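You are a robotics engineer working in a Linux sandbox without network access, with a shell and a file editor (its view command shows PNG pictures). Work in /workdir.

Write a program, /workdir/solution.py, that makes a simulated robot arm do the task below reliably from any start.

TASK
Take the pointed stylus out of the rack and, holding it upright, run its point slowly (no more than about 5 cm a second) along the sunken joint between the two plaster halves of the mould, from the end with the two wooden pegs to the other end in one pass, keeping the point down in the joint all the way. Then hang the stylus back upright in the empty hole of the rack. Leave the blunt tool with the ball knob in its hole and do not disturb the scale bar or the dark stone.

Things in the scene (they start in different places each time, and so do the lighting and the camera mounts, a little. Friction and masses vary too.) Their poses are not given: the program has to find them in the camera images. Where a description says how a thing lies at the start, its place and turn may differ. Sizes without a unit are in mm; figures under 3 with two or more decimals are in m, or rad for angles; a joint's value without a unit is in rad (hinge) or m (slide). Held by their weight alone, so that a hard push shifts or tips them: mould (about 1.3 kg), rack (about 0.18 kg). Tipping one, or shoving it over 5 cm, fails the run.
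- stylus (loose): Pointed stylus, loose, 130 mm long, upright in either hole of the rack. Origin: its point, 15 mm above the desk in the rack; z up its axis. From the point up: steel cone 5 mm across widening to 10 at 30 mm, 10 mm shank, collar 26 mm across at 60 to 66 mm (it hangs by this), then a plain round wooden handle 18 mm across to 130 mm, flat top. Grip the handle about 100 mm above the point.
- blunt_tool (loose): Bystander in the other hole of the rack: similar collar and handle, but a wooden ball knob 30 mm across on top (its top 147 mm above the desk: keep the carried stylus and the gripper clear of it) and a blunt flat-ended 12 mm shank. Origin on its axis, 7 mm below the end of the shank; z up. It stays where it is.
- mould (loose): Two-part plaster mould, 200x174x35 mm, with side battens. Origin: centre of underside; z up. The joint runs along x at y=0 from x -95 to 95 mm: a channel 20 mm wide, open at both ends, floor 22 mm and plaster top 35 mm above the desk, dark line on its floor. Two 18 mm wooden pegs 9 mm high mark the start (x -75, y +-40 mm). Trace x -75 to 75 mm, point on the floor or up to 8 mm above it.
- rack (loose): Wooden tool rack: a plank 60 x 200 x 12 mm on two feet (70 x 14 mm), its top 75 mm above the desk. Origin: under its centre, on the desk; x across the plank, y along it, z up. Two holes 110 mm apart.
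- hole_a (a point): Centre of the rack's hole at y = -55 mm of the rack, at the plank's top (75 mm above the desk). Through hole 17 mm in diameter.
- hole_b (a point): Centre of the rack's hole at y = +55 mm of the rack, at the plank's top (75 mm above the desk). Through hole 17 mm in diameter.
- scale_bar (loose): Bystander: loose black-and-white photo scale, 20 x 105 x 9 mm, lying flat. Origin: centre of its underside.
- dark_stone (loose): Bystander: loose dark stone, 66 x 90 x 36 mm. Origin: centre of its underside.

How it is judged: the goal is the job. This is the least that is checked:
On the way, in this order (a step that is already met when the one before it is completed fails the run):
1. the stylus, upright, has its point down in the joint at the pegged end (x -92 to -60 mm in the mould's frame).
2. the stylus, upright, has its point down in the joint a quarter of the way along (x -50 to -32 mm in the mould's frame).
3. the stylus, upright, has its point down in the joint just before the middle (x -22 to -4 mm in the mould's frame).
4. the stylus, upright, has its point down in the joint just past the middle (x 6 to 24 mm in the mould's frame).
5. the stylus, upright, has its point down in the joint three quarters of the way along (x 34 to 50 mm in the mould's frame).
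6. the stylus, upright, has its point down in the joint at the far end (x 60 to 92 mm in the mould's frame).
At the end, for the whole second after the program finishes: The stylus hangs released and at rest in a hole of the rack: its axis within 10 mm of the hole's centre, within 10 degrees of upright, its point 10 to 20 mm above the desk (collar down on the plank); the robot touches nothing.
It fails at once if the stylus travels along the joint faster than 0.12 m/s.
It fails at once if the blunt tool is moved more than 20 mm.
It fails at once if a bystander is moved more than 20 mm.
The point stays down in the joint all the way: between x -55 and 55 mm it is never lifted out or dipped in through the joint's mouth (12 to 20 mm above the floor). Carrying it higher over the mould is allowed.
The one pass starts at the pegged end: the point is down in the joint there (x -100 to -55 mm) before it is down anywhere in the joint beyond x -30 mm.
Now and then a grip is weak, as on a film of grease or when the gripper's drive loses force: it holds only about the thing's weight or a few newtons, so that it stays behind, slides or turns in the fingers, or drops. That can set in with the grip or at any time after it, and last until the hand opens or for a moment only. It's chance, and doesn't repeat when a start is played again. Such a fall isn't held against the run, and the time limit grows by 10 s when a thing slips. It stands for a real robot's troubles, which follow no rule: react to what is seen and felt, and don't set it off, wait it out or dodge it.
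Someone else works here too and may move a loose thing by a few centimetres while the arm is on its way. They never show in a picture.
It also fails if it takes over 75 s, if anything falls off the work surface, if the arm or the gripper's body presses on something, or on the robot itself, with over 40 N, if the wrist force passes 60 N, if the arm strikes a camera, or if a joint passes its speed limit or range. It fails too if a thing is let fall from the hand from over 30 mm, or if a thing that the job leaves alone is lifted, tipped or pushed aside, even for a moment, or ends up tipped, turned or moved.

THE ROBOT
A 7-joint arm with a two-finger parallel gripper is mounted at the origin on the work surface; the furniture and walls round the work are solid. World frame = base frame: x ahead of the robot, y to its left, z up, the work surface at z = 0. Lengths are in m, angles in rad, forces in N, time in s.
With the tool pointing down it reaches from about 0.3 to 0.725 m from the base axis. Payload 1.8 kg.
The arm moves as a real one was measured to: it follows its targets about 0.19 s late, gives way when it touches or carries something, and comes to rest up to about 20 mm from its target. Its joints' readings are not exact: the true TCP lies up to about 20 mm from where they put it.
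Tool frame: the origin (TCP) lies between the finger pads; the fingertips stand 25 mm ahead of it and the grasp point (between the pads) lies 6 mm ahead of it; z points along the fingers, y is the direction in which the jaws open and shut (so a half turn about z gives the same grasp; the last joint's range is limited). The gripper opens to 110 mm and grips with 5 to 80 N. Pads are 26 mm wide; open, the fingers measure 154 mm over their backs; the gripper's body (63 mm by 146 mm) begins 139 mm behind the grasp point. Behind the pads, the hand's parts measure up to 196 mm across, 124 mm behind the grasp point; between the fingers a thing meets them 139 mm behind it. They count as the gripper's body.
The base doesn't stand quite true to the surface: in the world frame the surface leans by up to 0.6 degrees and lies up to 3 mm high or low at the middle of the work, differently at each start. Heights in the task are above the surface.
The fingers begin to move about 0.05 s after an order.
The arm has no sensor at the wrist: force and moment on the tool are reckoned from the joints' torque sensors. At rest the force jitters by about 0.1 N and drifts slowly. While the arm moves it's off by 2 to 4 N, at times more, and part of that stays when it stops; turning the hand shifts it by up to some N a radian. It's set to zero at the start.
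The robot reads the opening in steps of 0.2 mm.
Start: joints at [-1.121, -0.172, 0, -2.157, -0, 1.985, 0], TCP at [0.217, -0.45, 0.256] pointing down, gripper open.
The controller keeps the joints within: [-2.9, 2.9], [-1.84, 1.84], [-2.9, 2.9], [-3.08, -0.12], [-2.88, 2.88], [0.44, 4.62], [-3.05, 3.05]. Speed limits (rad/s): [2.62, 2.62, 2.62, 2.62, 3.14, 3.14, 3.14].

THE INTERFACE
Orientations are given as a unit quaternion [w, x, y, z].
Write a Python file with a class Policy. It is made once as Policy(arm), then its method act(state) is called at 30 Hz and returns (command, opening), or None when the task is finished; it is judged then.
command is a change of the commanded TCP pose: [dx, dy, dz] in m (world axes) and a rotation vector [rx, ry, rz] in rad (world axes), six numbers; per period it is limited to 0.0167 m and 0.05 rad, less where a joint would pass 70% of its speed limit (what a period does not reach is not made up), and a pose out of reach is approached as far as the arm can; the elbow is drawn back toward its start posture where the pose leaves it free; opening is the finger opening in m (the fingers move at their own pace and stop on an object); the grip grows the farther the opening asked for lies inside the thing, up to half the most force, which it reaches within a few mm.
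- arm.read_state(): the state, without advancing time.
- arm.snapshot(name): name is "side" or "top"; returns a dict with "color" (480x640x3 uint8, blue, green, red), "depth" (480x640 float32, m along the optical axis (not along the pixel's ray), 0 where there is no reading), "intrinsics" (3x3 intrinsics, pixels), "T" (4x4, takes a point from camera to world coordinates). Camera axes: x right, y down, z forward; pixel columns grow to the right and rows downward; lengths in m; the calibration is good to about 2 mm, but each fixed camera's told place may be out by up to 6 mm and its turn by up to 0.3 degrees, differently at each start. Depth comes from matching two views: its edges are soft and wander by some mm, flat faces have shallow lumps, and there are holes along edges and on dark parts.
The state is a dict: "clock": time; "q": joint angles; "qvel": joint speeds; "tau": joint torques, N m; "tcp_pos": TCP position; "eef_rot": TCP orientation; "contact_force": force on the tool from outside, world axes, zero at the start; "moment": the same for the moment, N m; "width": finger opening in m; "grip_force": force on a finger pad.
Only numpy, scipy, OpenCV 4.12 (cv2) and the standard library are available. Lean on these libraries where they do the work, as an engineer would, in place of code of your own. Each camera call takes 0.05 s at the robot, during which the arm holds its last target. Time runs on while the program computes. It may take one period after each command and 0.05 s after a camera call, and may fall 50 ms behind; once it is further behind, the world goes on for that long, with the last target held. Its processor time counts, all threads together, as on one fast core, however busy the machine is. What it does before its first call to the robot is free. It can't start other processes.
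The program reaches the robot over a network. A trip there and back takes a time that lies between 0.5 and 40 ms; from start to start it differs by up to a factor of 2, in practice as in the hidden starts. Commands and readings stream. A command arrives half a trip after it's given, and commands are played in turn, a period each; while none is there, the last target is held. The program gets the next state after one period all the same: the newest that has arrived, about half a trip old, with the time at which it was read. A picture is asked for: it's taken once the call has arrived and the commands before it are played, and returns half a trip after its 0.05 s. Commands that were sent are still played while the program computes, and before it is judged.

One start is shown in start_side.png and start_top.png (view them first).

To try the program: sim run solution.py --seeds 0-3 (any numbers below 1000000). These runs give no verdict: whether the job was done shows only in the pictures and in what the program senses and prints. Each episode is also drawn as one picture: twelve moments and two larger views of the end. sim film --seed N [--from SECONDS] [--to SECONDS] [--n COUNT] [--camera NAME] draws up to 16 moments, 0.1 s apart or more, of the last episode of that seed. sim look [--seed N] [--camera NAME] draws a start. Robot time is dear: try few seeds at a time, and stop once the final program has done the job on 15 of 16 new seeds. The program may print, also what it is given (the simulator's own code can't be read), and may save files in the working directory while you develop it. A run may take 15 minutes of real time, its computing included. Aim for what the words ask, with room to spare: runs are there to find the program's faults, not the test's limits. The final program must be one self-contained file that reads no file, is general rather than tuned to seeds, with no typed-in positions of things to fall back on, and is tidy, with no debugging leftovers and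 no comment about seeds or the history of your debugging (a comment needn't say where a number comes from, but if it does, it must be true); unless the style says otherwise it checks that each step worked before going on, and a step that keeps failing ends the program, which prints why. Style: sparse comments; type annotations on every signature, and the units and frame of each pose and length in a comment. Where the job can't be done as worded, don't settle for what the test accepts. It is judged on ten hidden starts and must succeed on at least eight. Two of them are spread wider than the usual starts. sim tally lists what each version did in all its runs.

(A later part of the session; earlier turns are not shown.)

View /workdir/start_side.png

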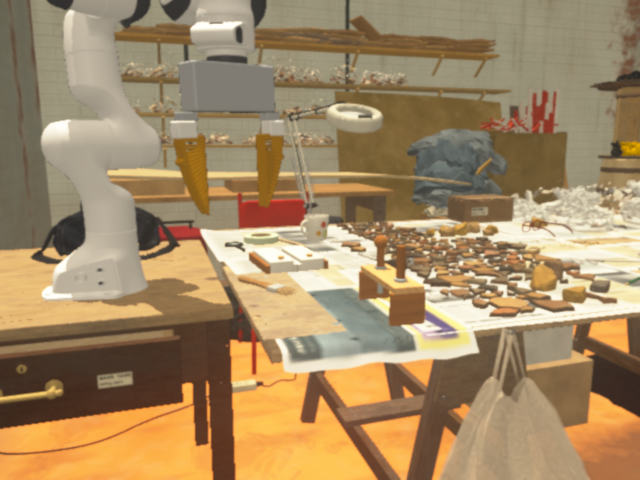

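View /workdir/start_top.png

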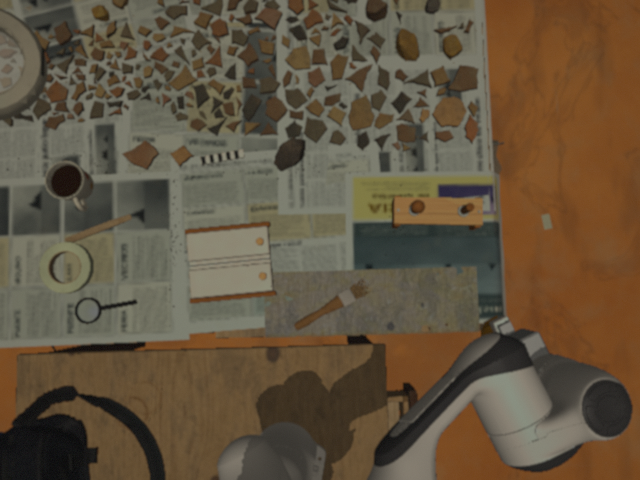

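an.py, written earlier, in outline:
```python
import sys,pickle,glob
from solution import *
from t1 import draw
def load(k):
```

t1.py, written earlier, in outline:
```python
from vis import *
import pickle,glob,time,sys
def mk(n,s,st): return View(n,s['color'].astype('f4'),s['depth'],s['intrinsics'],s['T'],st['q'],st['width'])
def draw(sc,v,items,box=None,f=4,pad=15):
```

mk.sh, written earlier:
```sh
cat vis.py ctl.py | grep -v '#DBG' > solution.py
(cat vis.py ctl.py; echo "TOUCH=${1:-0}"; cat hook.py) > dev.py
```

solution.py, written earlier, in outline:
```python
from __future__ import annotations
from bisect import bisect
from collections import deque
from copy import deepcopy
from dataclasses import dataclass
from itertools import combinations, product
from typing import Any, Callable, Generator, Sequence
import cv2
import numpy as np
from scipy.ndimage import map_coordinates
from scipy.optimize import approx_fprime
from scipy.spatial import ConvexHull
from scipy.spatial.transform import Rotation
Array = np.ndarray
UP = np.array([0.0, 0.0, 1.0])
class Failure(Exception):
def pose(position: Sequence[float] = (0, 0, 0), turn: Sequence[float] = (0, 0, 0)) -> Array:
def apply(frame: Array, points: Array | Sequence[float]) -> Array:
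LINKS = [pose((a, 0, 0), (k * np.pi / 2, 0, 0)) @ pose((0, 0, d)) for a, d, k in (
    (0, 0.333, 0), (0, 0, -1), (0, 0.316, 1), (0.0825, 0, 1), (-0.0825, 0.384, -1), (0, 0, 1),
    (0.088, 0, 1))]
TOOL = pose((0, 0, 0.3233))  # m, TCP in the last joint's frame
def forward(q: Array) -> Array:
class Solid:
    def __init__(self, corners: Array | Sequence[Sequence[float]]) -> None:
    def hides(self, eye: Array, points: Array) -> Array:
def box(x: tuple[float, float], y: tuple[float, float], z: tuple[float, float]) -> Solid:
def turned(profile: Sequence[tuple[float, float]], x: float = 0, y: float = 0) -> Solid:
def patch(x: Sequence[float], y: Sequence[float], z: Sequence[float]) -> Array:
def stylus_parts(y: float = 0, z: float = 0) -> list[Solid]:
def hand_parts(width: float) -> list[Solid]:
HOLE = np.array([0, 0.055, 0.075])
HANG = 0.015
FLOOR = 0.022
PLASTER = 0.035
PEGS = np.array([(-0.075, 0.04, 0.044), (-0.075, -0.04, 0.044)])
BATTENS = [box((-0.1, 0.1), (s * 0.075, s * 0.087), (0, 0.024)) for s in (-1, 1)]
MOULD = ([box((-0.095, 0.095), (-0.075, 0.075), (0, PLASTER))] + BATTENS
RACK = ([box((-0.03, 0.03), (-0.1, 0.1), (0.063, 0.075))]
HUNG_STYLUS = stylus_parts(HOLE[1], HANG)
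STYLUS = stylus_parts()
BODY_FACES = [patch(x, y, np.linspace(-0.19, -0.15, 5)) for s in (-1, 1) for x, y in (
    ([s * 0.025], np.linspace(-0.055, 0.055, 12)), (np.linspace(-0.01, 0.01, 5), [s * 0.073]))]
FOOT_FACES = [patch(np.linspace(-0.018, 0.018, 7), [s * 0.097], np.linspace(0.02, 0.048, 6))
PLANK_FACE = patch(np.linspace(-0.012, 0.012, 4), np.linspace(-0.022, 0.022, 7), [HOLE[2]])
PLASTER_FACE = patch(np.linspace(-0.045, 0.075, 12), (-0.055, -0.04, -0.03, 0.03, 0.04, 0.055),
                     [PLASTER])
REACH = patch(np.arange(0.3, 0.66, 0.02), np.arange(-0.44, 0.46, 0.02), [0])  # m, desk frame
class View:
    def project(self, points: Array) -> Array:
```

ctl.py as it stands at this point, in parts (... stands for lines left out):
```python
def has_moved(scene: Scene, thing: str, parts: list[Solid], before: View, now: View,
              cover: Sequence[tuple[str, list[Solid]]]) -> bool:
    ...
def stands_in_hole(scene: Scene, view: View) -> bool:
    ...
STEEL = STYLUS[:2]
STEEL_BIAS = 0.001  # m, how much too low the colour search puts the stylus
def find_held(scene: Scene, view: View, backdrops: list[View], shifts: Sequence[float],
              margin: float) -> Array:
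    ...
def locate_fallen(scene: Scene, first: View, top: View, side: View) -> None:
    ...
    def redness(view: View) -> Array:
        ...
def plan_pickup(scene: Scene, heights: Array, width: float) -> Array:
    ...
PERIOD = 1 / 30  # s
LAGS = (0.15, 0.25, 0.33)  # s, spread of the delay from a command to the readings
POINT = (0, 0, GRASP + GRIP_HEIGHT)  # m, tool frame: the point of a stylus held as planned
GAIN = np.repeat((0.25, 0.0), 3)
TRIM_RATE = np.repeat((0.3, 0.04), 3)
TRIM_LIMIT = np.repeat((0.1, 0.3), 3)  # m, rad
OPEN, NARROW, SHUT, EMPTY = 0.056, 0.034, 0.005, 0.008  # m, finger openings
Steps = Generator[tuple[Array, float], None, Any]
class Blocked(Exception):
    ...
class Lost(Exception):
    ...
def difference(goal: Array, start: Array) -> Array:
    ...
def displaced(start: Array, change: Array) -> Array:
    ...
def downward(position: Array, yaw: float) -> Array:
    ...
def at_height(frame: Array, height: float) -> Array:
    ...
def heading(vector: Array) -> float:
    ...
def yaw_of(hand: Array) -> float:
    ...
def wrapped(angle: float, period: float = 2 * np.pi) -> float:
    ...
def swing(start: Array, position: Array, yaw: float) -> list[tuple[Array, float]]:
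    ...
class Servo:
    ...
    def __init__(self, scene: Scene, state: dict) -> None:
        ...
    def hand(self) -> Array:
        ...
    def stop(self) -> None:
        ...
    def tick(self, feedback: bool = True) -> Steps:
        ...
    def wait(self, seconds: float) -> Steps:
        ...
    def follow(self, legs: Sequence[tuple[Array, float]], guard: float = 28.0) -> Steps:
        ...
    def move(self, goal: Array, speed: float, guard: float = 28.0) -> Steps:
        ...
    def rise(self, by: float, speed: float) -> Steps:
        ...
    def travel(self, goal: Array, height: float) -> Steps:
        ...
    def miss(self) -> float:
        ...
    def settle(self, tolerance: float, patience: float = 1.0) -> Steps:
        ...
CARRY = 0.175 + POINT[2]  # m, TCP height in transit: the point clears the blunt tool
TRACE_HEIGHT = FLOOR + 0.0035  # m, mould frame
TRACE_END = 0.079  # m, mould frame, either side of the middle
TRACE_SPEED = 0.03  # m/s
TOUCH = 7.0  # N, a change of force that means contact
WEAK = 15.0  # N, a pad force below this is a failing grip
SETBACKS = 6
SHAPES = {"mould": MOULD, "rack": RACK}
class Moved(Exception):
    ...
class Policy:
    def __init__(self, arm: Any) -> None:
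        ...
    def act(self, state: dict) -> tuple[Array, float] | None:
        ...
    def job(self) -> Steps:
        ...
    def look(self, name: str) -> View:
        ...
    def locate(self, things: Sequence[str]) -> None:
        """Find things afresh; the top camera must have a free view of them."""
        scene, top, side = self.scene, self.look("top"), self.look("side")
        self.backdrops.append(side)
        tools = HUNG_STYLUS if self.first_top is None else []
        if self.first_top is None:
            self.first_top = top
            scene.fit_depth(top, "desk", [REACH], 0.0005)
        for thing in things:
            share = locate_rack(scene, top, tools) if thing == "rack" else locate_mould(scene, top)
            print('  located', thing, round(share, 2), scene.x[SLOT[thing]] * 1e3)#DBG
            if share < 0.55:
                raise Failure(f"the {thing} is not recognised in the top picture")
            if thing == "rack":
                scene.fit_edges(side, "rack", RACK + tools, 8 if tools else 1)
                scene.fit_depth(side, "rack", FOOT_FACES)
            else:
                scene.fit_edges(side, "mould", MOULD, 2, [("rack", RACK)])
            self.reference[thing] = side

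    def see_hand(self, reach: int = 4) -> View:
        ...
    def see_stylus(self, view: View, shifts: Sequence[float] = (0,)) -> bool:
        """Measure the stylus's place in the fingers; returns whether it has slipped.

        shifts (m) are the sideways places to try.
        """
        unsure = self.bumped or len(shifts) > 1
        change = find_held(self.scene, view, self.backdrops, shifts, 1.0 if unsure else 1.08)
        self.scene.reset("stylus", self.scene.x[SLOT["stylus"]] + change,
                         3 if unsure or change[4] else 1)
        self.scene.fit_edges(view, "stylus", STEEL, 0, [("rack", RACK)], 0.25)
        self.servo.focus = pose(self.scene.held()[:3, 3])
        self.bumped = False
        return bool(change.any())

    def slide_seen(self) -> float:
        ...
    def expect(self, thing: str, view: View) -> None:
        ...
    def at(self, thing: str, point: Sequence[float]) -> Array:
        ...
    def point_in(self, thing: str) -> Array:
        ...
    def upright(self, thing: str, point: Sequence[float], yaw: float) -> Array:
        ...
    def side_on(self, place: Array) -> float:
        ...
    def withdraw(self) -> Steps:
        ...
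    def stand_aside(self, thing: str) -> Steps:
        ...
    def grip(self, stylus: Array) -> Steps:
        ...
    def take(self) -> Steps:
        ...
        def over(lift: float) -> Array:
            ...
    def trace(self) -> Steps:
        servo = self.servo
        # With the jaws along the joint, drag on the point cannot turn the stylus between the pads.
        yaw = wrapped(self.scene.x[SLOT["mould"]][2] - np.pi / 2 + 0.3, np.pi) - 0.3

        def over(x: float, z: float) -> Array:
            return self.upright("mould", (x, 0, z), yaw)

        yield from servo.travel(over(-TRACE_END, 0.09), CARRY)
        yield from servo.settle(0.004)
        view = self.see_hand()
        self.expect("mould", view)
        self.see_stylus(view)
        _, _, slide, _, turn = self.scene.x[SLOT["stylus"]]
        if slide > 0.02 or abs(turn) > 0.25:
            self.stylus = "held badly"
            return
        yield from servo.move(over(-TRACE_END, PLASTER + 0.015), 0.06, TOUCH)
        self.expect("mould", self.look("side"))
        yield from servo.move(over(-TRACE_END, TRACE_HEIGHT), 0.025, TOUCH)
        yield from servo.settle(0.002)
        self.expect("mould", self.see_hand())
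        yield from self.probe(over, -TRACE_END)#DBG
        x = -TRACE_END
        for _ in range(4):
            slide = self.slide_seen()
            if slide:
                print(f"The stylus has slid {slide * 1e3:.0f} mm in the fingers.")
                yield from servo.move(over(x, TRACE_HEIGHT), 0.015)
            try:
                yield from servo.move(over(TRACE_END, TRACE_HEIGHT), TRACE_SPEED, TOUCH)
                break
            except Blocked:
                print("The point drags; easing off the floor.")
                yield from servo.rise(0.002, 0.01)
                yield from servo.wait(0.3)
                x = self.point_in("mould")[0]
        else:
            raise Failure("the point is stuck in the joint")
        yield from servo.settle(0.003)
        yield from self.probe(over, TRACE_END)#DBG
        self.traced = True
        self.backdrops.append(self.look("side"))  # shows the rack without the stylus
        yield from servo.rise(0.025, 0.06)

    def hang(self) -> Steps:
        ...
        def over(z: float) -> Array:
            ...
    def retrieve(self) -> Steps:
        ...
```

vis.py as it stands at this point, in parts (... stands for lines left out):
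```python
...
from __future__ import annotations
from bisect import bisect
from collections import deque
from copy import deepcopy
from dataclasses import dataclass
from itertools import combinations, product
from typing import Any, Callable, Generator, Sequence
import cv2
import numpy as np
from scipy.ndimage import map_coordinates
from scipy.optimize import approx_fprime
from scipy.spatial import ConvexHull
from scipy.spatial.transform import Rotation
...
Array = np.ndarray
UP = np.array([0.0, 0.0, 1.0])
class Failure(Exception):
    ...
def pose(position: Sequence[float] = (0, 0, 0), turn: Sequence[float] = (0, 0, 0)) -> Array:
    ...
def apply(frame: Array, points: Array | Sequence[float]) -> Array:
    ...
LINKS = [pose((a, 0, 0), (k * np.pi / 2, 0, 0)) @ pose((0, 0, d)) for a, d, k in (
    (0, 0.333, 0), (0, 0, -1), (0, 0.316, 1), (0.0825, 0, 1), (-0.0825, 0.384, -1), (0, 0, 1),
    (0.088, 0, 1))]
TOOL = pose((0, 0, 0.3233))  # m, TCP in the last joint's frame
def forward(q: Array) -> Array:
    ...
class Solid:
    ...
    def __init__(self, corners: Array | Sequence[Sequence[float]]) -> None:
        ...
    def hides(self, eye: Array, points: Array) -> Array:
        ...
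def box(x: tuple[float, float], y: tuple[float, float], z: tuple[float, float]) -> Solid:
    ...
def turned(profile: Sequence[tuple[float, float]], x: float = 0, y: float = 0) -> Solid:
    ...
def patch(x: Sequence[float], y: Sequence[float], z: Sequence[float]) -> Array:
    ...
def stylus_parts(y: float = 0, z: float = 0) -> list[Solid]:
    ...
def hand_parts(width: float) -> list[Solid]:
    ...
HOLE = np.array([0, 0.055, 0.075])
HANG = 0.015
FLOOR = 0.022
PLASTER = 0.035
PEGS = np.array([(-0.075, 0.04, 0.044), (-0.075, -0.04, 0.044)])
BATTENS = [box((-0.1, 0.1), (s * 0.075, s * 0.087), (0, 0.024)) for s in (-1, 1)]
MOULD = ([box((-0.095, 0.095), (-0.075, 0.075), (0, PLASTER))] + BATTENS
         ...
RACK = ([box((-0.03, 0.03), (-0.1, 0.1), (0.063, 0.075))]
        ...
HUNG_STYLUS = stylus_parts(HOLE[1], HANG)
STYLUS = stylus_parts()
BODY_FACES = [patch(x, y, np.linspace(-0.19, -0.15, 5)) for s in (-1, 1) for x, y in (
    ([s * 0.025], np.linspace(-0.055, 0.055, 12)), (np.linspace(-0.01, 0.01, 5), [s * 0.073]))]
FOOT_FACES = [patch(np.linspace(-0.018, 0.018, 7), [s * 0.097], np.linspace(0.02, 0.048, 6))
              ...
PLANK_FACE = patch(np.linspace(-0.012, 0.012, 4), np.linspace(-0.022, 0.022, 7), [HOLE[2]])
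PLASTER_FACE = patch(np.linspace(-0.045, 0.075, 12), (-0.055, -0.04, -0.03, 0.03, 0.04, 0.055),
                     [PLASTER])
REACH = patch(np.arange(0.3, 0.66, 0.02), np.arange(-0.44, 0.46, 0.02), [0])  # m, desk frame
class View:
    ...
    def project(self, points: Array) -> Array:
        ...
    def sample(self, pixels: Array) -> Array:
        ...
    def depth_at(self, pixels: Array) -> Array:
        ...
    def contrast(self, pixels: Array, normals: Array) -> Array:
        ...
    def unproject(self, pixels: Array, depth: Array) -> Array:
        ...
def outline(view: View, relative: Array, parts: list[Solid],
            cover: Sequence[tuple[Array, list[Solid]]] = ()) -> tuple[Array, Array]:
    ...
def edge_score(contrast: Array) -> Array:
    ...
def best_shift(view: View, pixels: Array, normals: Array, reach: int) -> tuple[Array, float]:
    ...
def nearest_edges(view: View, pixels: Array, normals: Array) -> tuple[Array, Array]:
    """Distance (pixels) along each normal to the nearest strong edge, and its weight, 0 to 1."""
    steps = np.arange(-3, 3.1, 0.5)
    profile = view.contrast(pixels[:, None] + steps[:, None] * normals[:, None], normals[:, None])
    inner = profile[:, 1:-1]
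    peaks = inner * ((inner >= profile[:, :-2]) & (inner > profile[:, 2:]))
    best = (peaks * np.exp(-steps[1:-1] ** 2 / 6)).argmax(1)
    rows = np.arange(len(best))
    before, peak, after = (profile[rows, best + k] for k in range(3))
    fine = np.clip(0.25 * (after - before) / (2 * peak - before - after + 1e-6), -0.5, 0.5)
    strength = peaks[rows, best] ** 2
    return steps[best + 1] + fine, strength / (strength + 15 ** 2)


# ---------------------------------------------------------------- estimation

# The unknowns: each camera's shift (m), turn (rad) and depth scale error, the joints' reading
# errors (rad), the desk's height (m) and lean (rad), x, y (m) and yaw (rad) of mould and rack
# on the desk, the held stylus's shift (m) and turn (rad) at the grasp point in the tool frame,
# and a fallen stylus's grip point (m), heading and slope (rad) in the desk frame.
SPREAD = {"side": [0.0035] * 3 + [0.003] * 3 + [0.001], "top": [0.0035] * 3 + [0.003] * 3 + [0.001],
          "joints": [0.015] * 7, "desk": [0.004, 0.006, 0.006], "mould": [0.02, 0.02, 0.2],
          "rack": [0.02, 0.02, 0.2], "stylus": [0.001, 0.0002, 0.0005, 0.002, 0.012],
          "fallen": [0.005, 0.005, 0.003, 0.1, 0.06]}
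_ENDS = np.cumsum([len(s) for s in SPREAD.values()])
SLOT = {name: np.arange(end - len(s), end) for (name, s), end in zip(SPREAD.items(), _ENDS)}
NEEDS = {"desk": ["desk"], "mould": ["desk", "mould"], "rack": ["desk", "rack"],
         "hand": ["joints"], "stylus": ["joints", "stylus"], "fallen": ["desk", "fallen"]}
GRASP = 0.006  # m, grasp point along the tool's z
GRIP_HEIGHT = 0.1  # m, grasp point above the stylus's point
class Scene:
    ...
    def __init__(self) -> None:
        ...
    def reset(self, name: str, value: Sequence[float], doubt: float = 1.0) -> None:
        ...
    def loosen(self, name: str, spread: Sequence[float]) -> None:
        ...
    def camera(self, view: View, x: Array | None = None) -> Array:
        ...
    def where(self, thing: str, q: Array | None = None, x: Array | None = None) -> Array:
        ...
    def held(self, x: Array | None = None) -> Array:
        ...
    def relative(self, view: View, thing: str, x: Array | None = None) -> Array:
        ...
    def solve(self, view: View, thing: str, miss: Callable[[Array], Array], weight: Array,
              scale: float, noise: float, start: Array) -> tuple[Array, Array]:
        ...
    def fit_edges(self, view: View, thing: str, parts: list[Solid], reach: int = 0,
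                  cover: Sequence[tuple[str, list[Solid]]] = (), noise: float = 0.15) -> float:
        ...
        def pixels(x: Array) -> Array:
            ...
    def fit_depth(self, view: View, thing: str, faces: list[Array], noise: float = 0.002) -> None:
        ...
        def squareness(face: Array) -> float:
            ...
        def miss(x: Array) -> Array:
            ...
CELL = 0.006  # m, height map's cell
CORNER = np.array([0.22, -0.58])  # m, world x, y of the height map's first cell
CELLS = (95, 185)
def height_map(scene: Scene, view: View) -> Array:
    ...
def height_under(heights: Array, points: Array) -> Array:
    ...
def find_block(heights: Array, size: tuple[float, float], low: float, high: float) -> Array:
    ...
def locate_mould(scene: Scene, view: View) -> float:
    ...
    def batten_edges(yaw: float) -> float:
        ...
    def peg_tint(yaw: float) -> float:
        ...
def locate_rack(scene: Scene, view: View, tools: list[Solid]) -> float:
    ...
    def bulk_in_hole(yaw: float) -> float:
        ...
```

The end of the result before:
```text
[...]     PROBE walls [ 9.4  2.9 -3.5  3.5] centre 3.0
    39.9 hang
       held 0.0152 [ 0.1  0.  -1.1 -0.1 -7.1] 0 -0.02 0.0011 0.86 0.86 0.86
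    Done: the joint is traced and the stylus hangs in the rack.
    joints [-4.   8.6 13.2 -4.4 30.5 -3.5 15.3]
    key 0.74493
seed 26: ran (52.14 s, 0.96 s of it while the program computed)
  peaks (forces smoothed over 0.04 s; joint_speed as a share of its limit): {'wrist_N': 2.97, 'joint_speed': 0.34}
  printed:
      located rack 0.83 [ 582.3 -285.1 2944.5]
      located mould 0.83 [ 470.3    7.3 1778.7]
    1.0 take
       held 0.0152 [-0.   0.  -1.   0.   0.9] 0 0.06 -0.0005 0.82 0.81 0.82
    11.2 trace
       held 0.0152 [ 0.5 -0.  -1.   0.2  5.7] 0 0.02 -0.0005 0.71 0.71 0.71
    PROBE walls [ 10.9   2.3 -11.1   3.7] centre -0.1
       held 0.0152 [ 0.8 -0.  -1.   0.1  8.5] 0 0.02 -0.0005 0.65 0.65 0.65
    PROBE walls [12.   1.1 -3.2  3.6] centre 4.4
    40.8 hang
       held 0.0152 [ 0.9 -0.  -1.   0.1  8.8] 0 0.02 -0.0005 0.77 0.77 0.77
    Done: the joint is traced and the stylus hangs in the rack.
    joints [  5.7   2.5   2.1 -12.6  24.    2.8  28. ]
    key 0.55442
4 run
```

```bash
cd /workdir; cat > pr.py <<'E'
from an import *
rows=[]
for k in sys.argv[1:]:
    log,V=load(k);sc=Scene();ims=[np.full((300,700,3),255,'u1') for _ in(0,1)];P=[[],[]]
    for st,g,gd,x,o in log:
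        sc.x=x;M=sc.where('mould');p=apply(np.linalg.inv(M),sc.where('stylus',st['q'])[:3,3])
        if p[2]<.03 and .072<abs(p[0])<.09 and abs(p[1])<.02 and st['width']<.02: P[int(p[0]>0)].append((p[1]*1e3,st['contact_force']@M[:3,1]))
    for im,p in zip(ims,P):
        p=np.array(p);p[:,1]-=np.median(p[:,1])
        for y in range(-14,15): cv2.line(im,(350+y*24,0),(350+y*24,300),(0,0,255) if abs(y)==7 else (220,)*3)
        cv2.polylines(im,[np.c_[350+p[:,0]*24,150-p[:,1]*25].astype('i4')],0,(0,0,0),1,cv2.LINE_AA)
    rows.append(np.hstack(ims))
cv2.imwrite('a.png',np.vstack(rows))
E
python3 pr.py 0.71198 0.85425 0.74493 0.55442
```

View /workdir/a.png

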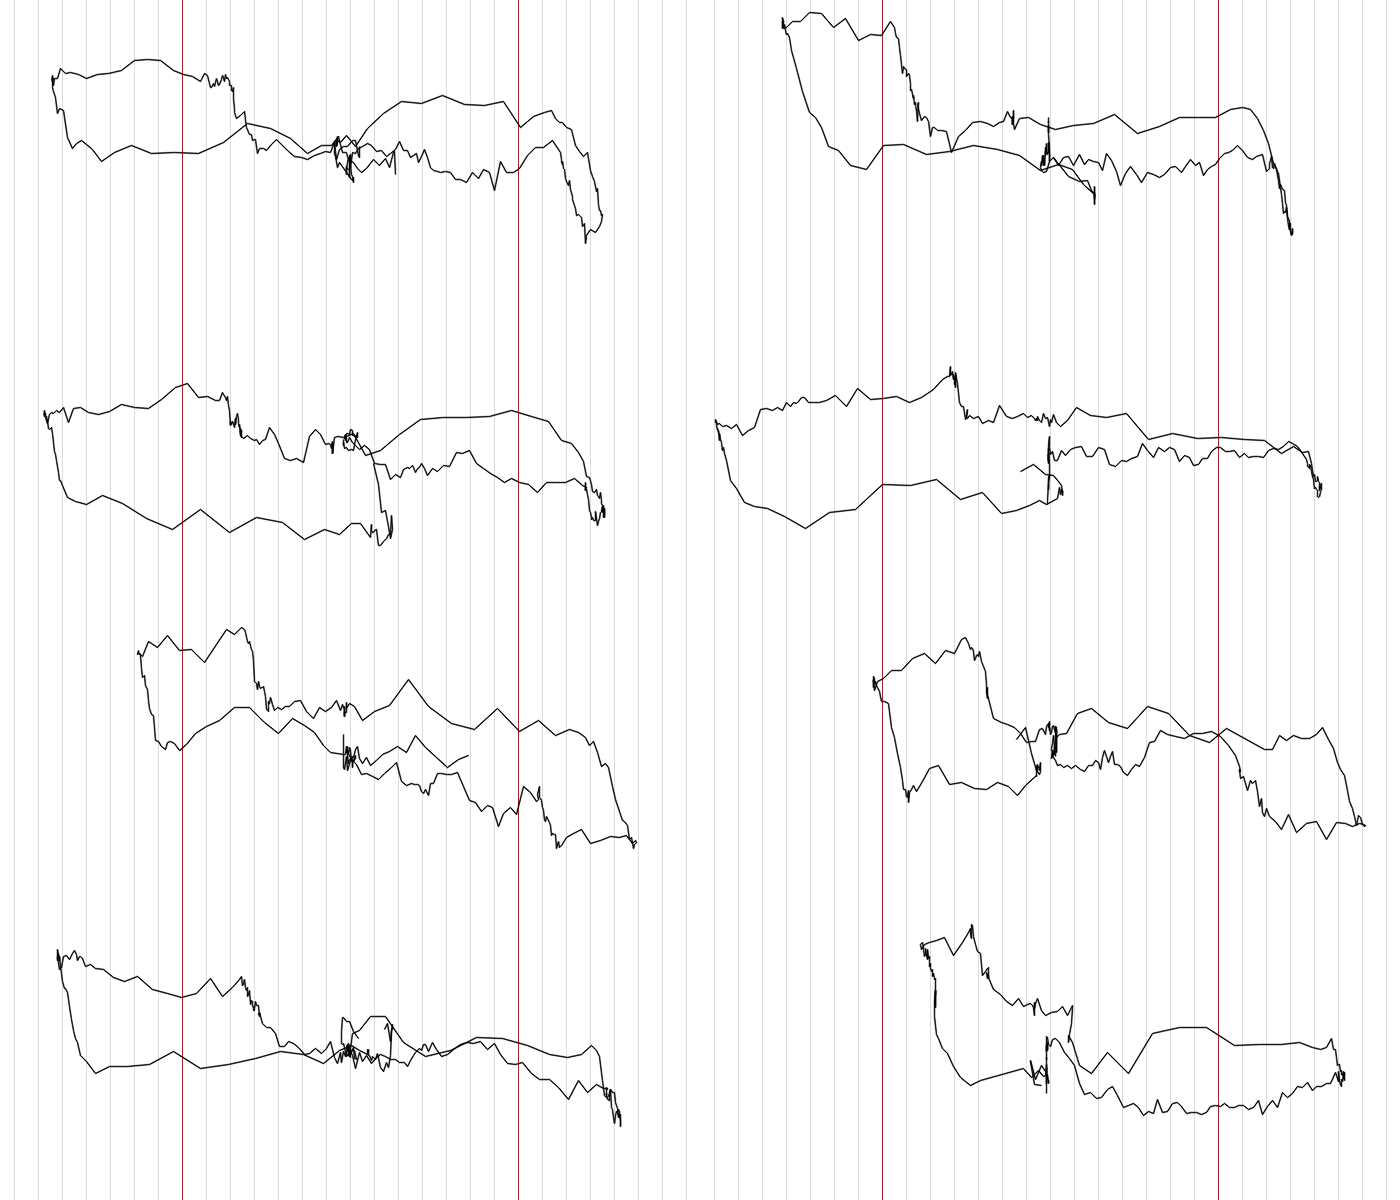

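```bash
cd /workdir; cat > t9.py <<'E'
from an import *
import os
o=[]
for k in sorted(os.listdir('runs')):
    log,V=load(k);x0=None;r=[]
    for i,(t,v,x) in enumerate(V):
        if v.name!='side' or v.width>.03: 
            if x0 is not None and v.width>.03: break
            continue
        sc=Scene();sc.x[:len(x)]=x
        if x0 is None: x0=sc.x[SLOT['stylus']].copy()
        sc.x[SLOT['stylus']]=x0;P=sc.where('stylus',v.q)
        if P[2,3]<.045 or P[2,3]>.14: continue
        H=sc.where('hand',v.q);view=P[:3,3]-v.told[:3,3];view/=np.linalg.norm(view)
        if abs(H[:3,0]@view)>.6: continue
        sc.cov*=1e-6;sc.cov[SLOT['stylus'][0],SLOT['stylus'][0]]=.005**2
        s=sc.fit_edges(v,'stylus',STYLUS,0,[('hand',hand_parts(.018)),('rack',RACK)],.1)
        if s>.6: r.append((sc.x[SLOT['stylus']][0]-x0[0])*1e3)
    if r: o.append(np.median(r));print(k,np.array(r))
print(np.mean(o),np.std(o))
# face depth against outline-and-plane consistency at the start
E
python3 t9.py; cat > t10.py <<'E'
from t1 import *
import solution as S
# profile of side depth over the near foot, in the rack frame
acc=[]
for f in sorted(glob.glob('data/d*.pkl')):
    d=pickle.load(open(f,'rb'));m=lambda n,s:S.View(n,s['color'].astype('f4'),s['depth'],s['intrinsics'],s['T'],d['st']['q'],.11)
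    t=m('top',d['top'][0]);ss=[m('side',s) for s in d['side']];sc=S.Scene();sc.fit_depth(t,'desk',[S.REACH],.0005);S.locate_rack(sc,t,S.HUNG_STYLUS);sc.fit_edges(ss[0],'rack',S.RACK+S.HUNG_STYLUS,8)
    for s in ss: sc.fit_depth(s,'rack',S.FOOT_FACES)
    rel=sc.relative(ss[0],'rack');sg=np.sign(np.linalg.inv(rel)[1,3])
    for s in ss:
        g=np.array([[(x,sg*.097,z) for x in np.arange(-.03,.031,.006)] for z in np.arange(.072,0,-.006)]).reshape(-1,3)
        px=s.project(apply(rel,g)).round();de=s.depth_at(px);y=apply(np.linalg.inv(rel),s.unproject(px,de))[:,1]*sg;y[de==0]=np.nan;acc.append(y.reshape(-1,11)*1e3)
print(np.nanmedian(acc,0))
E
python3 t10.py
```

```text
0.30546 [0.1 1.1]
0.50900 [-0.8]
0.52605 [-0.2 -0.3  0.5  0.5]
0.53595 [0.6 0.4 1.  0.1]
0.54363 [-1.5 -2.3]
0.55442 [2.4 2.7 2.7]
0.57651 [1.6 1.4]
0.57831 [1.9 1.6]
0.61677 [-0.6 -0.7]
0.61768 [3.2 2.3 1.4]
0.64116 [-2.2 -1.   0.1 -0.1]
0.66734 [-0.7 -0.2 -0.8]
0.68434 [0.1]
0.68916 [-0.9 -1. ]
0.71198 [-0.1]
0.72348 [-3.9 -3.2 -2.6 -2.1]
0.74493 [ 0.6  0.5 -0.4]
0.82331 [-0.9 -1.5 -1.3]
0.84290 [0.7 0.4]
0.85425 [0.3]
0.85793 [2.3 1.5 1.6]
0.12748749868637604 1.3437782029103793
[[80.2 94.1 95.  96.  95.6 96.1 95.9 94.9 94.2 93.5 87.4]
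 [88.8 96.6 98.9 98.6 98.9 98.1 98.9 98.4 98.4 95.6 88.2]
 [93.4 97.2 97.1 98.5 99.  99.2 97.1 97.9 97.8 97.2 90.9]
 [88.3 96.9 97.6 97.6 97.4 97.8 98.5 97.6 97.8 97.6 91.3]
 [91.  96.6 97.7 97.1 97.5 97.9 97.8 97.4 97.3 96.4 90.6]
 [91.5 97.  97.9 97.  98.4 97.  97.9 97.8 96.9 97.3 91.1]
 [91.5 96.7 97.  97.6 97.1 96.8 97.8 97.4 98.  95.9 89.6]
 [90.5 96.6 96.9 97.1 98.  97.1 97.7 97.4 97.1 96.1 88.8]
 [89.7 97.2 98.1 96.4 96.6 97.2 97.5 97.3 96.5 96.7 88.1]
 [92.  97.2 96.8 96.8 95.8 96.8 97.1 96.9 96.6 95.7 89.3]
 [91.9 95.5 97.  97.3 96.6 96.4 96.7 96.9 96.5 95.8 91.3]
 [94.8 98.  97.9 98.1 98.1 97.5 98.  97.7 97.8 97.1 95.1]]
```

```bash
cd /workdir; python3 - <<'E'
def rep(s,a,b):
    assert a in s,a
    return s.replace(a,b)
s=open('ctl.py').read()
s=rep(s,'''self.scene.fit_edges(view, "stylus", STEEL, 0, [("rack", RACK)], 0.25)''','''self.scene.fit_edges(view, "stylus", STYLUS, 0,
                             [("rack", RACK), ("hand", hand_parts(view.width + 0.003))], 0.2)''')
s=rep(s,'''                scene.fit_depth(side, "rack", FOOT_FACES)
''','''                for view in (side, self.look("side"), self.look("side")):
                    scene.fit_depth(view, "rack", FOOT_FACES)
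''')
s=rep(s,"        yield from self.probe(over, -TRACE_END)#DBG\n","");s=rep(s,"        yield from self.probe(over, TRACE_END)#DBG\n","")
open('ctl.py','w').write(s)
s=open('vis.py').read()
s=rep(s,'"stylus": [0.001, 0.0002, 0.0005, 0.002, 0.012]','"stylus": [0.0015, 0.0002, 0.0005, 0.002, 0.008]')
open('vis.py','w').write(s)
E
sh mk.sh 'lambda r:(r.uniform(3.3,5.5) if r.random()<.5 else r.uniform(20,22.5),.5,.024)'; sim run dev.py --seeds 13,40-44 | grep -v -e drawn -e stay
```

```text
seed 13: stopped at 75.00 s: out of time (75.0 s, 1.86 s of it while the program computed)
  peaks (forces smoothed over 0.04 s; joint_speed as a share of its limit): {'wrist_N': 3.27, 'joint_speed': 0.59}; upsets: ['mould was moved 32 mm at 17.7 s']
  printed:
      located rack 0.86 [ 595.4 -285.2 2843.1]
      located mould 0.93 [ 527.2   92.8 1328.2]
    0.9 take
    FAULT (3.5022844742442865, 0.5, 0.024)
       held 0.0152 [-0.   0.  -1.4  0.  -3.3] 0 0.02 -0.0001 0.75 0.75 0.75
    10.5 trace
    12.1 s, trace: the stylus left the fingers.
    12.1 retrieve
      located rack 0.86 [ 593.7 -286.1 2843.6]
      located mould 0.96 [ 526.8   91.8 1329.3]
      fallen? [ 530.4 -207.1   14.7] 0.78 0.39
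      fallen? [ 530.4 -207.1   14.7] 0.78 0.16
      pickup 0.011840345845513462 0.01064034584551346 [ -1.6  47.9 -87.8]
    27.1 hang
    31.5 s, hang: the rack has moved.
    31.5 hang
      located rack 0.81 [ 605.3 -290.7 2809.5]
       held 0.0148 [   12.6     0.     -4.7     0.  -1125.1] 0.003000000000000001 -0.02 0.0002 0.82 0.82 0.82
    48.4 take
       held 0.0152 [ 0.8  0.  -1.5  0.   4.8] 0 0.04 0.0 0.81 0.81 0.81
    57.3 trace
    60.5 s, trace: the mould has moved.
    60.5 trace
      located mould 0.94 [ 508.6   64.5 1330.2]
       held 0.0152 [ 2.2 -0.  -1.5  0.1  5.8] 0 0.02 0.0015 0.70 0.70 0.70
       held 0.0152 [ 2.9 -0.  -1.4  0.1  6.9] 0 0.0 0.0014 0.61 0.61 0.61
    joints [ 0.6  8.   9.4  0.2 29.  -1.9 33.9]
    key 0.82430
seed 40: ran (47.1 s, 0.6 s of it while the program computed)
  peaks (forces smoothed over 0.04 s; joint_speed as a share of its limit): {'wrist_N': 2.72, 'joint_speed': 0.35}
  printed:
      located rack 0.8 [ 569.3 -257.  6181.1]
      located mould 0.9 [ 521.8  110.  1129.5]
    0.8 take
    FAULT (20.59024305848416, 0.5, 0.024)
       held 0.0128 [ 0.   0.  -1.4  0.   1.5] 0 -0.06 0.0254 0.67 0.67 0.24
    10.6 s, take: the stylus is held badly.
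    10.6 hang
       held 0.0128 [-1.1  0.  23.8 -0.3 -1. ] 0 -0.02 0.0002 0.75 0.75 0.75
    16.0 take
       held 0.013800000000000002 [-0.2  0.  -0.6  0.  -3. ] 0 -0.02 0.0021 0.76 0.76 0.76
    22.6 trace
       held 0.013800000000000002 [-0.1  0.  -0.4 -0.  -3.2] 0 0.0 0.0019 0.69 0.69 0.69
       held 0.0238 [-0.   0.  -0.3 -0.  -2.7] 0 0.0 0.0063 0.60 0.60 0.42
    The stylus has slid 6 mm in the fingers.
    36.7 hang
       held 0.013800000000000002 [ 0.   0.   6.  -0.  -2.7] 0 -0.04 0.0 0.75 0.75 0.75
    Done: the joint is traced and the stylus hangs in the rack.
    joints [ 0.3  3.5  9.2 -8.8 25.3 -1.3 17.9]
    key 0.55666
seed 41: ran (56.93 s, 1.57 s of it while the program computed)
  peaks (forces smoothed over 0.04 s; joint_speed as a share of its limit): {'wrist_N': 6.86, 'joint_speed': 0.58}; upsets: ['mould was moved 15 mm at 12.3 s']
  printed:
      located rack 0.79 [ 493.8 -325.  3210.6]
      located mould 0.84 [ 432.5  186.1 1892.5]
    0.9 take
    FAULT (20.99610842803193, 0.5, 0.024)
       held 0.0152 [-1.   0.  -1.1  0.   0.1] 0 0.0 0.0011 0.67 0.67 0.67
    9.9 trace
    13.5 s, trace: the mould has moved.
    13.5 trace
      located mould 0.86 [ 437.3  171.1 1894.8]
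       held 0.0152 [-0.9 -0.  -1.   0.1  0.6] 0 0.0 -0.0005 0.78 0.78 0.78
       held 0.0152 [-1.2 -0.  -1.1  0.1  0.3] 0 0.0 -0.0004 0.57 0.57 0.57
    29.1 s, trace: the stylus left the fingers.
    29.1 retrieve
      located rack 0.8 [ 498.  -329.3 3208.9]
      located mould 0.87 [ 437.5  171.5 1894.3]
      fallen? [35.  86.8  4.1] 0.13 0.29
      fallen? [35.  86.8  4.1] 0.2 0.27
      fallen? [282.3 270.8  15.7] 0.88 0.7
      fallen? [282.3 270.8  15.7] 0.43 0.73
      pickup 0.013592178221966246 0.01 [ 27.2  11.7 -95.5]
    41.9 hang
       held 0.0098 [ -16.7    0.     0.5    0.  1359.3] -0.006 0.12 -0.002 0.77 0.74 0.77
    Done: the joint is traced and the stylus hangs in the rack.
    joints [ 0.1 -1.9  7.7 -7.7 27.7 -2.  27.2]
    key 0.50927
seed 42: stopped at 75.00 s: out of time (75.0 s, 2.38 s of it while the program computed)
  peaks (forces smoothed over 0.04 s; joint_speed as a share of its limit): {'wrist_N': 6.74, 'joint_speed': 0.69}
  printed:
      located rack 0.8 [ 594.4 -238.5  167.7]
      located mould 0.87 [ 497.    76.6 1763.4]
    0.8 take
    FAULT (4.871937454593173, 0.5, 0.024)
       held 0.0152 [-0.1  0.  -1.4  0.  -7.9] 0 -0.02 0.0014 0.80 0.80 0.80
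    10.4 trace
    13.4 s, trace: the stylus left the fingers.
    13.4 retrieve
      located rack 0.77 [ 593.6 -235.   164.6]
      located mould 0.76 [ 496.1   80.9 1762.6]
      fallen? [ 378.3 -140.1   15.8] 0.52 0.05
      fallen? [ 378.3 -140.1   15.8] 0.81 0.45
      pickup 0.02396273184673512 0.02196273184673512 [ 27.1 -11.7 -95.5]
    29.7 hang
       held 0.0148 [ -13.3    0.     3.6    0.  1316.7] 0.0 0.01 -0.0006 0.84 0.84 0.84
    42.3 take
    48.4 s, take: the arm is held up.
    48.4 take
      located rack 0.8 [ 593.2 -237.4  168.5]
    56.3 s, take: the arm is held up.
    56.3 take
      located rack 0.79 [ 593.2 -237.6  168.7]
    64.3 s, take: the arm is held up.
    64.3 take
      located rack 0.79 [ 593.2 -237.6  169. ]
    72.4 s, take: the arm is held up.
    72.4 take
    joints [ 1.4  5.   8.  -4.8 30.4  1.7 17.5]
    key 0.47511
seed 43: ran (95.68 s, 1.71 s of it while the program computed)
  peaks (forces smoothed over 0.04 s; joint_speed as a share of its limit): {'wrist_N': 19.65, 'joint_speed': 0.58}
  printed:
      located rack 0.87 [ 445.6 -295.  6146.5]
      located mould 0.84 [ 491.9  -14.  1911.9]
    0.8 take
    FAULT (22.353400106428413, 0.5, 0.024)
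    9.5 s, take: the stylus left the fingers.
    9.5 retrieve
    10.0 take
       held 0.013800000000000002 [ 0.   0.  -1.6  0.   4.4] 0 -0.02 0.0031 0.61 0.61 0.56
    17.4 s, take: the stylus is held badly.
    17.4 hang
       held 0.013800000000000002 [-0.6  0.   1.5 -0.1  3.1] 0 -0.02 -0.0 0.61 0.61 0.61
    22.7 take
       held 0.014 [-1.4  0.  -1.1  0.   0.2] 0 0.02 -0.0004 0.57 0.57 0.57
    29.0 trace
    30.7 s, trace: the stylus left the fingers.
    30.7 retrieve
      located rack 0.91 [ 443.2 -297.6 6149.3]
      located mould 0.87 [ 489.8  -12.  1909.5]
      fallen? [ 530.7 -115.6   15.3] 0.63 0.17
      fallen? [ 530.7 -115.6   15.3] 0.94 0.55
      pickup 0.016014840512312268 0.012814840512312266 [-41.5 -24.  -87.8]
    45.6 hang
       held 0.012400000000000001 [   12.6     0.     -6.6     0.  -1142.5] -0.003 0.05 -0.0009 0.62 0.62 0.62
    57.7 take
       held 0.014 [ 0.4  0.  -1.4  0.   7.1] 0 0.04 -0.0001 0.63 0.63 0.63
    65.1 trace
    68.6 s, trace: the mould has moved.
    68.6 trace
      located mould 0.85 [ 491.4   -8.5 1930.8]
    joints [ -3.2   0.2  11.7 -13.2  26.4   4.3  22.6]
    key 0.73592
       held 0.014 [ 1.4 -0.  -1.4  0.1  7.8] 0 0.0 0.0014 0.58 0.58 0.58
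       held 0.014 [ 1.9 -0.  -1.3  0.1  7.5] 0 -0.18 0.0313 0.40 0.34 0.33
    85.0 hang
       held 0.014 [ 1.9 -0.  -1.3  0.1  7.5] 0 0.0 -0.0002 0.62 0.62 0.62
    Done: the joint is traced and the stylus hangs in the rack.
    joints [ -4.6  -0.4  12.6 -14.   26.3   4.6  22.7]
    key 0.73592
seed 44: ran (31.42 s, 0.47 s of it while the program computed)
  peaks (forces smoothed over 0.04 s; joint_speed as a share of its limit): {'wrist_N': 2.76, 'joint_speed': 0.28}
  printed:
      located rack 0.94 [ 463.6 -160.1 3021.7]
      located mould 0.75 [ 429.4   91.9 1358.1]
    0.9 take
    FAULT (20.926848499998723, 0.5, 0.024)
       held 0.0152 [-0.7  0.  -1.3  0.   4.4] 0 -0.02 -0.0002 0.48 0.48 0.48
    10.8 trace
       held 0.0152 [-1.3  0.  -1.4 -0.1  3.5] 0 0.0 -0.0001 0.61 0.61 0.61
       held 0.0152 [-1.   0.  -1.5 -0.1  4.4] 0 0.0 0.0 0.55 0.55 0.55
    25.0 hang
       held 0.0152 [-0.9  0.  -1.5 -0.1  4.5] 0 0.0 0.0 0.56 0.56 0.56
    29.5 s, hang: the stylus left the fingers.
    29.5 retrieve
    Done: the joint is traced and the stylus hangs in the rack.
    joints [ 5.5  3.7  4.6 -9.4 23.5  4.1 25.9]
    key 0.69076
6 run
```

```bash
cd /workdir; python3 an.py 0.47511; python3 - <<'E'
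from an import *
log,V=load('0.47511')
np.set_printoptions(precision=2)
for st,g,gd,x,o in log[::15]:
    if 41<st['clock']<57:
        sc=Scene();sc.x=x;print('%.1f'%st['clock'],st['q'],difference(gd,sc.where('hand',st['q']))*1e3,st['contact_force'])
E
sim film --seed 42 --from 38 --to 49 --n 12
```

View /workdir/a.png

```text
41.4 [ 0.25 -0.02 -0.3  -2.23 -0.93  2.27 -1.37] [  2.09   4.52  -8.95 -27.79 -19.18  31.37] [ 0.29 -4.74  0.18]
41.9 [ 0.09  0.07 -0.34 -2.   -0.13  2.17 -2.13] [  2.18   2.56  -4.46 -12.41  15.93   9.41] [-0.49 -3.07 -0.55]
42.5 [ 0.01  0.16 -0.29 -1.87 -0.01  2.04 -2.25] [ -3.99  -5.3    0.56  27.34   1.84 -15.76] [-2.12 -3.73 -2.47]
43.0 [-0.04  0.16 -0.25 -1.87 -0.01  2.04 -2.36] [ -1.61  -0.23   1.2   19.92   0.44 -23.88] [-0.42 -1.59  0.47]
43.5 [-0.13  0.16 -0.17 -1.87 -0.01  2.04 -2.92] [ 0.48 -0.1   0.05  7.51  3.54 -4.69] [-0.54 -2.25  0.6 ]
44.0 [-0.85  0.22  0.62 -1.86 -0.19  2.02 -3.02] [  5.93  -9.41  11.08  10.93 -23.2  362.01] [-0.31 -1.9  -0.05]
44.5 [-1.36  0.71  1.45 -1.77 -0.88  1.71 -3.02] [  3.63 -12.52  -0.73 142.96 -24.28 508.32] [-0.23 -2.11  0.22]
45.0 [-1.26  1.39  1.95 -1.75 -1.49  1.13 -3.04] [  4.66 -27.69 -35.8  167.41  62.37 852.3 ] [-0.74 -2.52  7.98]
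45.5 [-1.24  1.76  2.11 -1.84 -1.59  0.98 -3.05] [  30.68  -61.21    8.01  -16.41  -53.34 1204.07] [ 0.8  -0.5   0.03]
46.0 [-1.3   1.71  2.06 -1.84 -1.59  1.05 -3.05] [  25.7   -38.1    13.43   -7.84  -27.37 1257.43] [ 0.67 -3.75 -2.25]
46.5 [-1.3   1.68  2.07 -1.84 -1.57  1.05 -3.05] [  22.88  -37.09   -3.4    -5.97    1.67 1254.88] [ 0.63 -4.51  0.02]
47.0 [-1.3   1.68  2.07 -1.84 -1.57  1.05 -3.05] [  23.41  -37.24   -0.87   -1.73   -1.69 1254.31] [ 1.18 -3.03 -0.14]
47.5 [-1.3   1.68  2.07 -1.84 -1.57  1.05 -3.05] [  23.52  -37.27   -0.34   -0.82   -2.38 1254.19] [ 1.42 -3.28 -0.08]
48.0 [-1.3   1.68  2.07 -1.84 -1.57  1.05 -3.05] [  23.54  -37.27   -0.23   -0.66   -2.52 1254.17] [ 1.42 -2.84 -0.3 ]
48.5 [-1.3   1.68  2.07 -1.84 -1.57  1.05 -3.05] [ 0.   -0.   -0.01  0.01  0.01 -0.02] [ 1.46 -2.73 -0.35]
49.0 [-1.3   1.61  2.01 -1.81 -1.44  1.09 -2.57] [ 15.82 -26.24  14.48 -37.28 -89.39 437.87] [-1.9  -3.27 -0.07]
49.5 [-1.36  1.24  1.91 -1.63 -1.01  1.22 -2.01] [  27.1   -42.68   -7.63  -93.64 -209.09 1092.  ] [-2.32 -1.79 -0.64]
50.0 [-1.61  0.98  1.87 -1.92 -0.81  1.57 -1.92] [  28.96  -46.19    2.07 -111.03  -96.79 1227.67] [-0.3  -4.55 -3.95]
50.5 [-1.8   0.84  2.16 -2.26 -0.65  1.74 -1.71] [  42.05  -53.17   -5.64  -87.86  -22.78 1226.2 ] [ 0.8  -2.66 -0.51]
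51.0 [-1.81  0.78  2.31 -2.37 -0.6   1.79 -1.56] [  47.84  -48.42    4.44  -43.57   17.75 1227.89] [-2.02 -3.03  1.28]
52.1 [-1.81  0.78  2.31 -2.37 -0.6   1.79 -1.56] [  47.75  -50.53    2.37  -46.17   18.21 1240.63] [-2.16 -2.75  1.14]
52.6 [-1.8   0.78  2.14 -2.32 -0.77  1.78 -2.08] [  45.99  -51.98    3.95   21.04   92.77 1265.85] [ 0.18 -2.21 -0.68]
53.1 [-1.77  0.78  1.88 -2.2  -0.94  1.85 -2.83] [  45.3   -53.9     2.43   38.18  150.39 1280.5 ] [-1.32 -2.59 -0.65]
53.6 [-1.58  0.98  1.76 -2.06 -1.16  1.68 -3.02] [  34.15  -55.13    0.66   81.05  161.2  1282.7 ] [ 0.65 -4.03  1.77]
54.1 [-1.43  1.17  1.79 -1.91 -1.27  1.44 -3.03] [  24.76  -49.89    0.21  112.4    80.34 1272.91] [-0.51 -3.38 -1.35]
54.6 [-1.33  1.39  1.89 -1.81 -1.4   1.22 -3.03] [  20.17  -42.88   -0.93  109.39   24.04 1269.28] [-1.05 -5.55  0.37]
55.1 [-1.24  1.62  2.02 -1.76 -1.55  1.04 -3.03] [  18.89  -44.49    8.06   63.38  -40.81 1269.44] [-1.36 -3.42  1.48]
55.6 [-1.24  1.64  2.06 -1.76 -1.55  1.02 -3.03] [  20.77  -42.49   -2.29   31.44  -49.86 1276.63] [-1.04 -2.3   0.96]
56.1 [-1.25  1.67  2.07 -1.76 -1.55  1.02 -3.03] [  22.    -41.68    0.24    5.44  -64.36 1282.6 ] [ 1.23 -1.73  0.4 ]
56.6 [-1.28  1.67  2.07 -1.8  -1.55  1.03 -2.99] [ 1.66  0.63  0.33  2.73  3.78 43.21] [ 1.36 -2.41  0.42]
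picture: /workdir/pics/part_3_42.png
```

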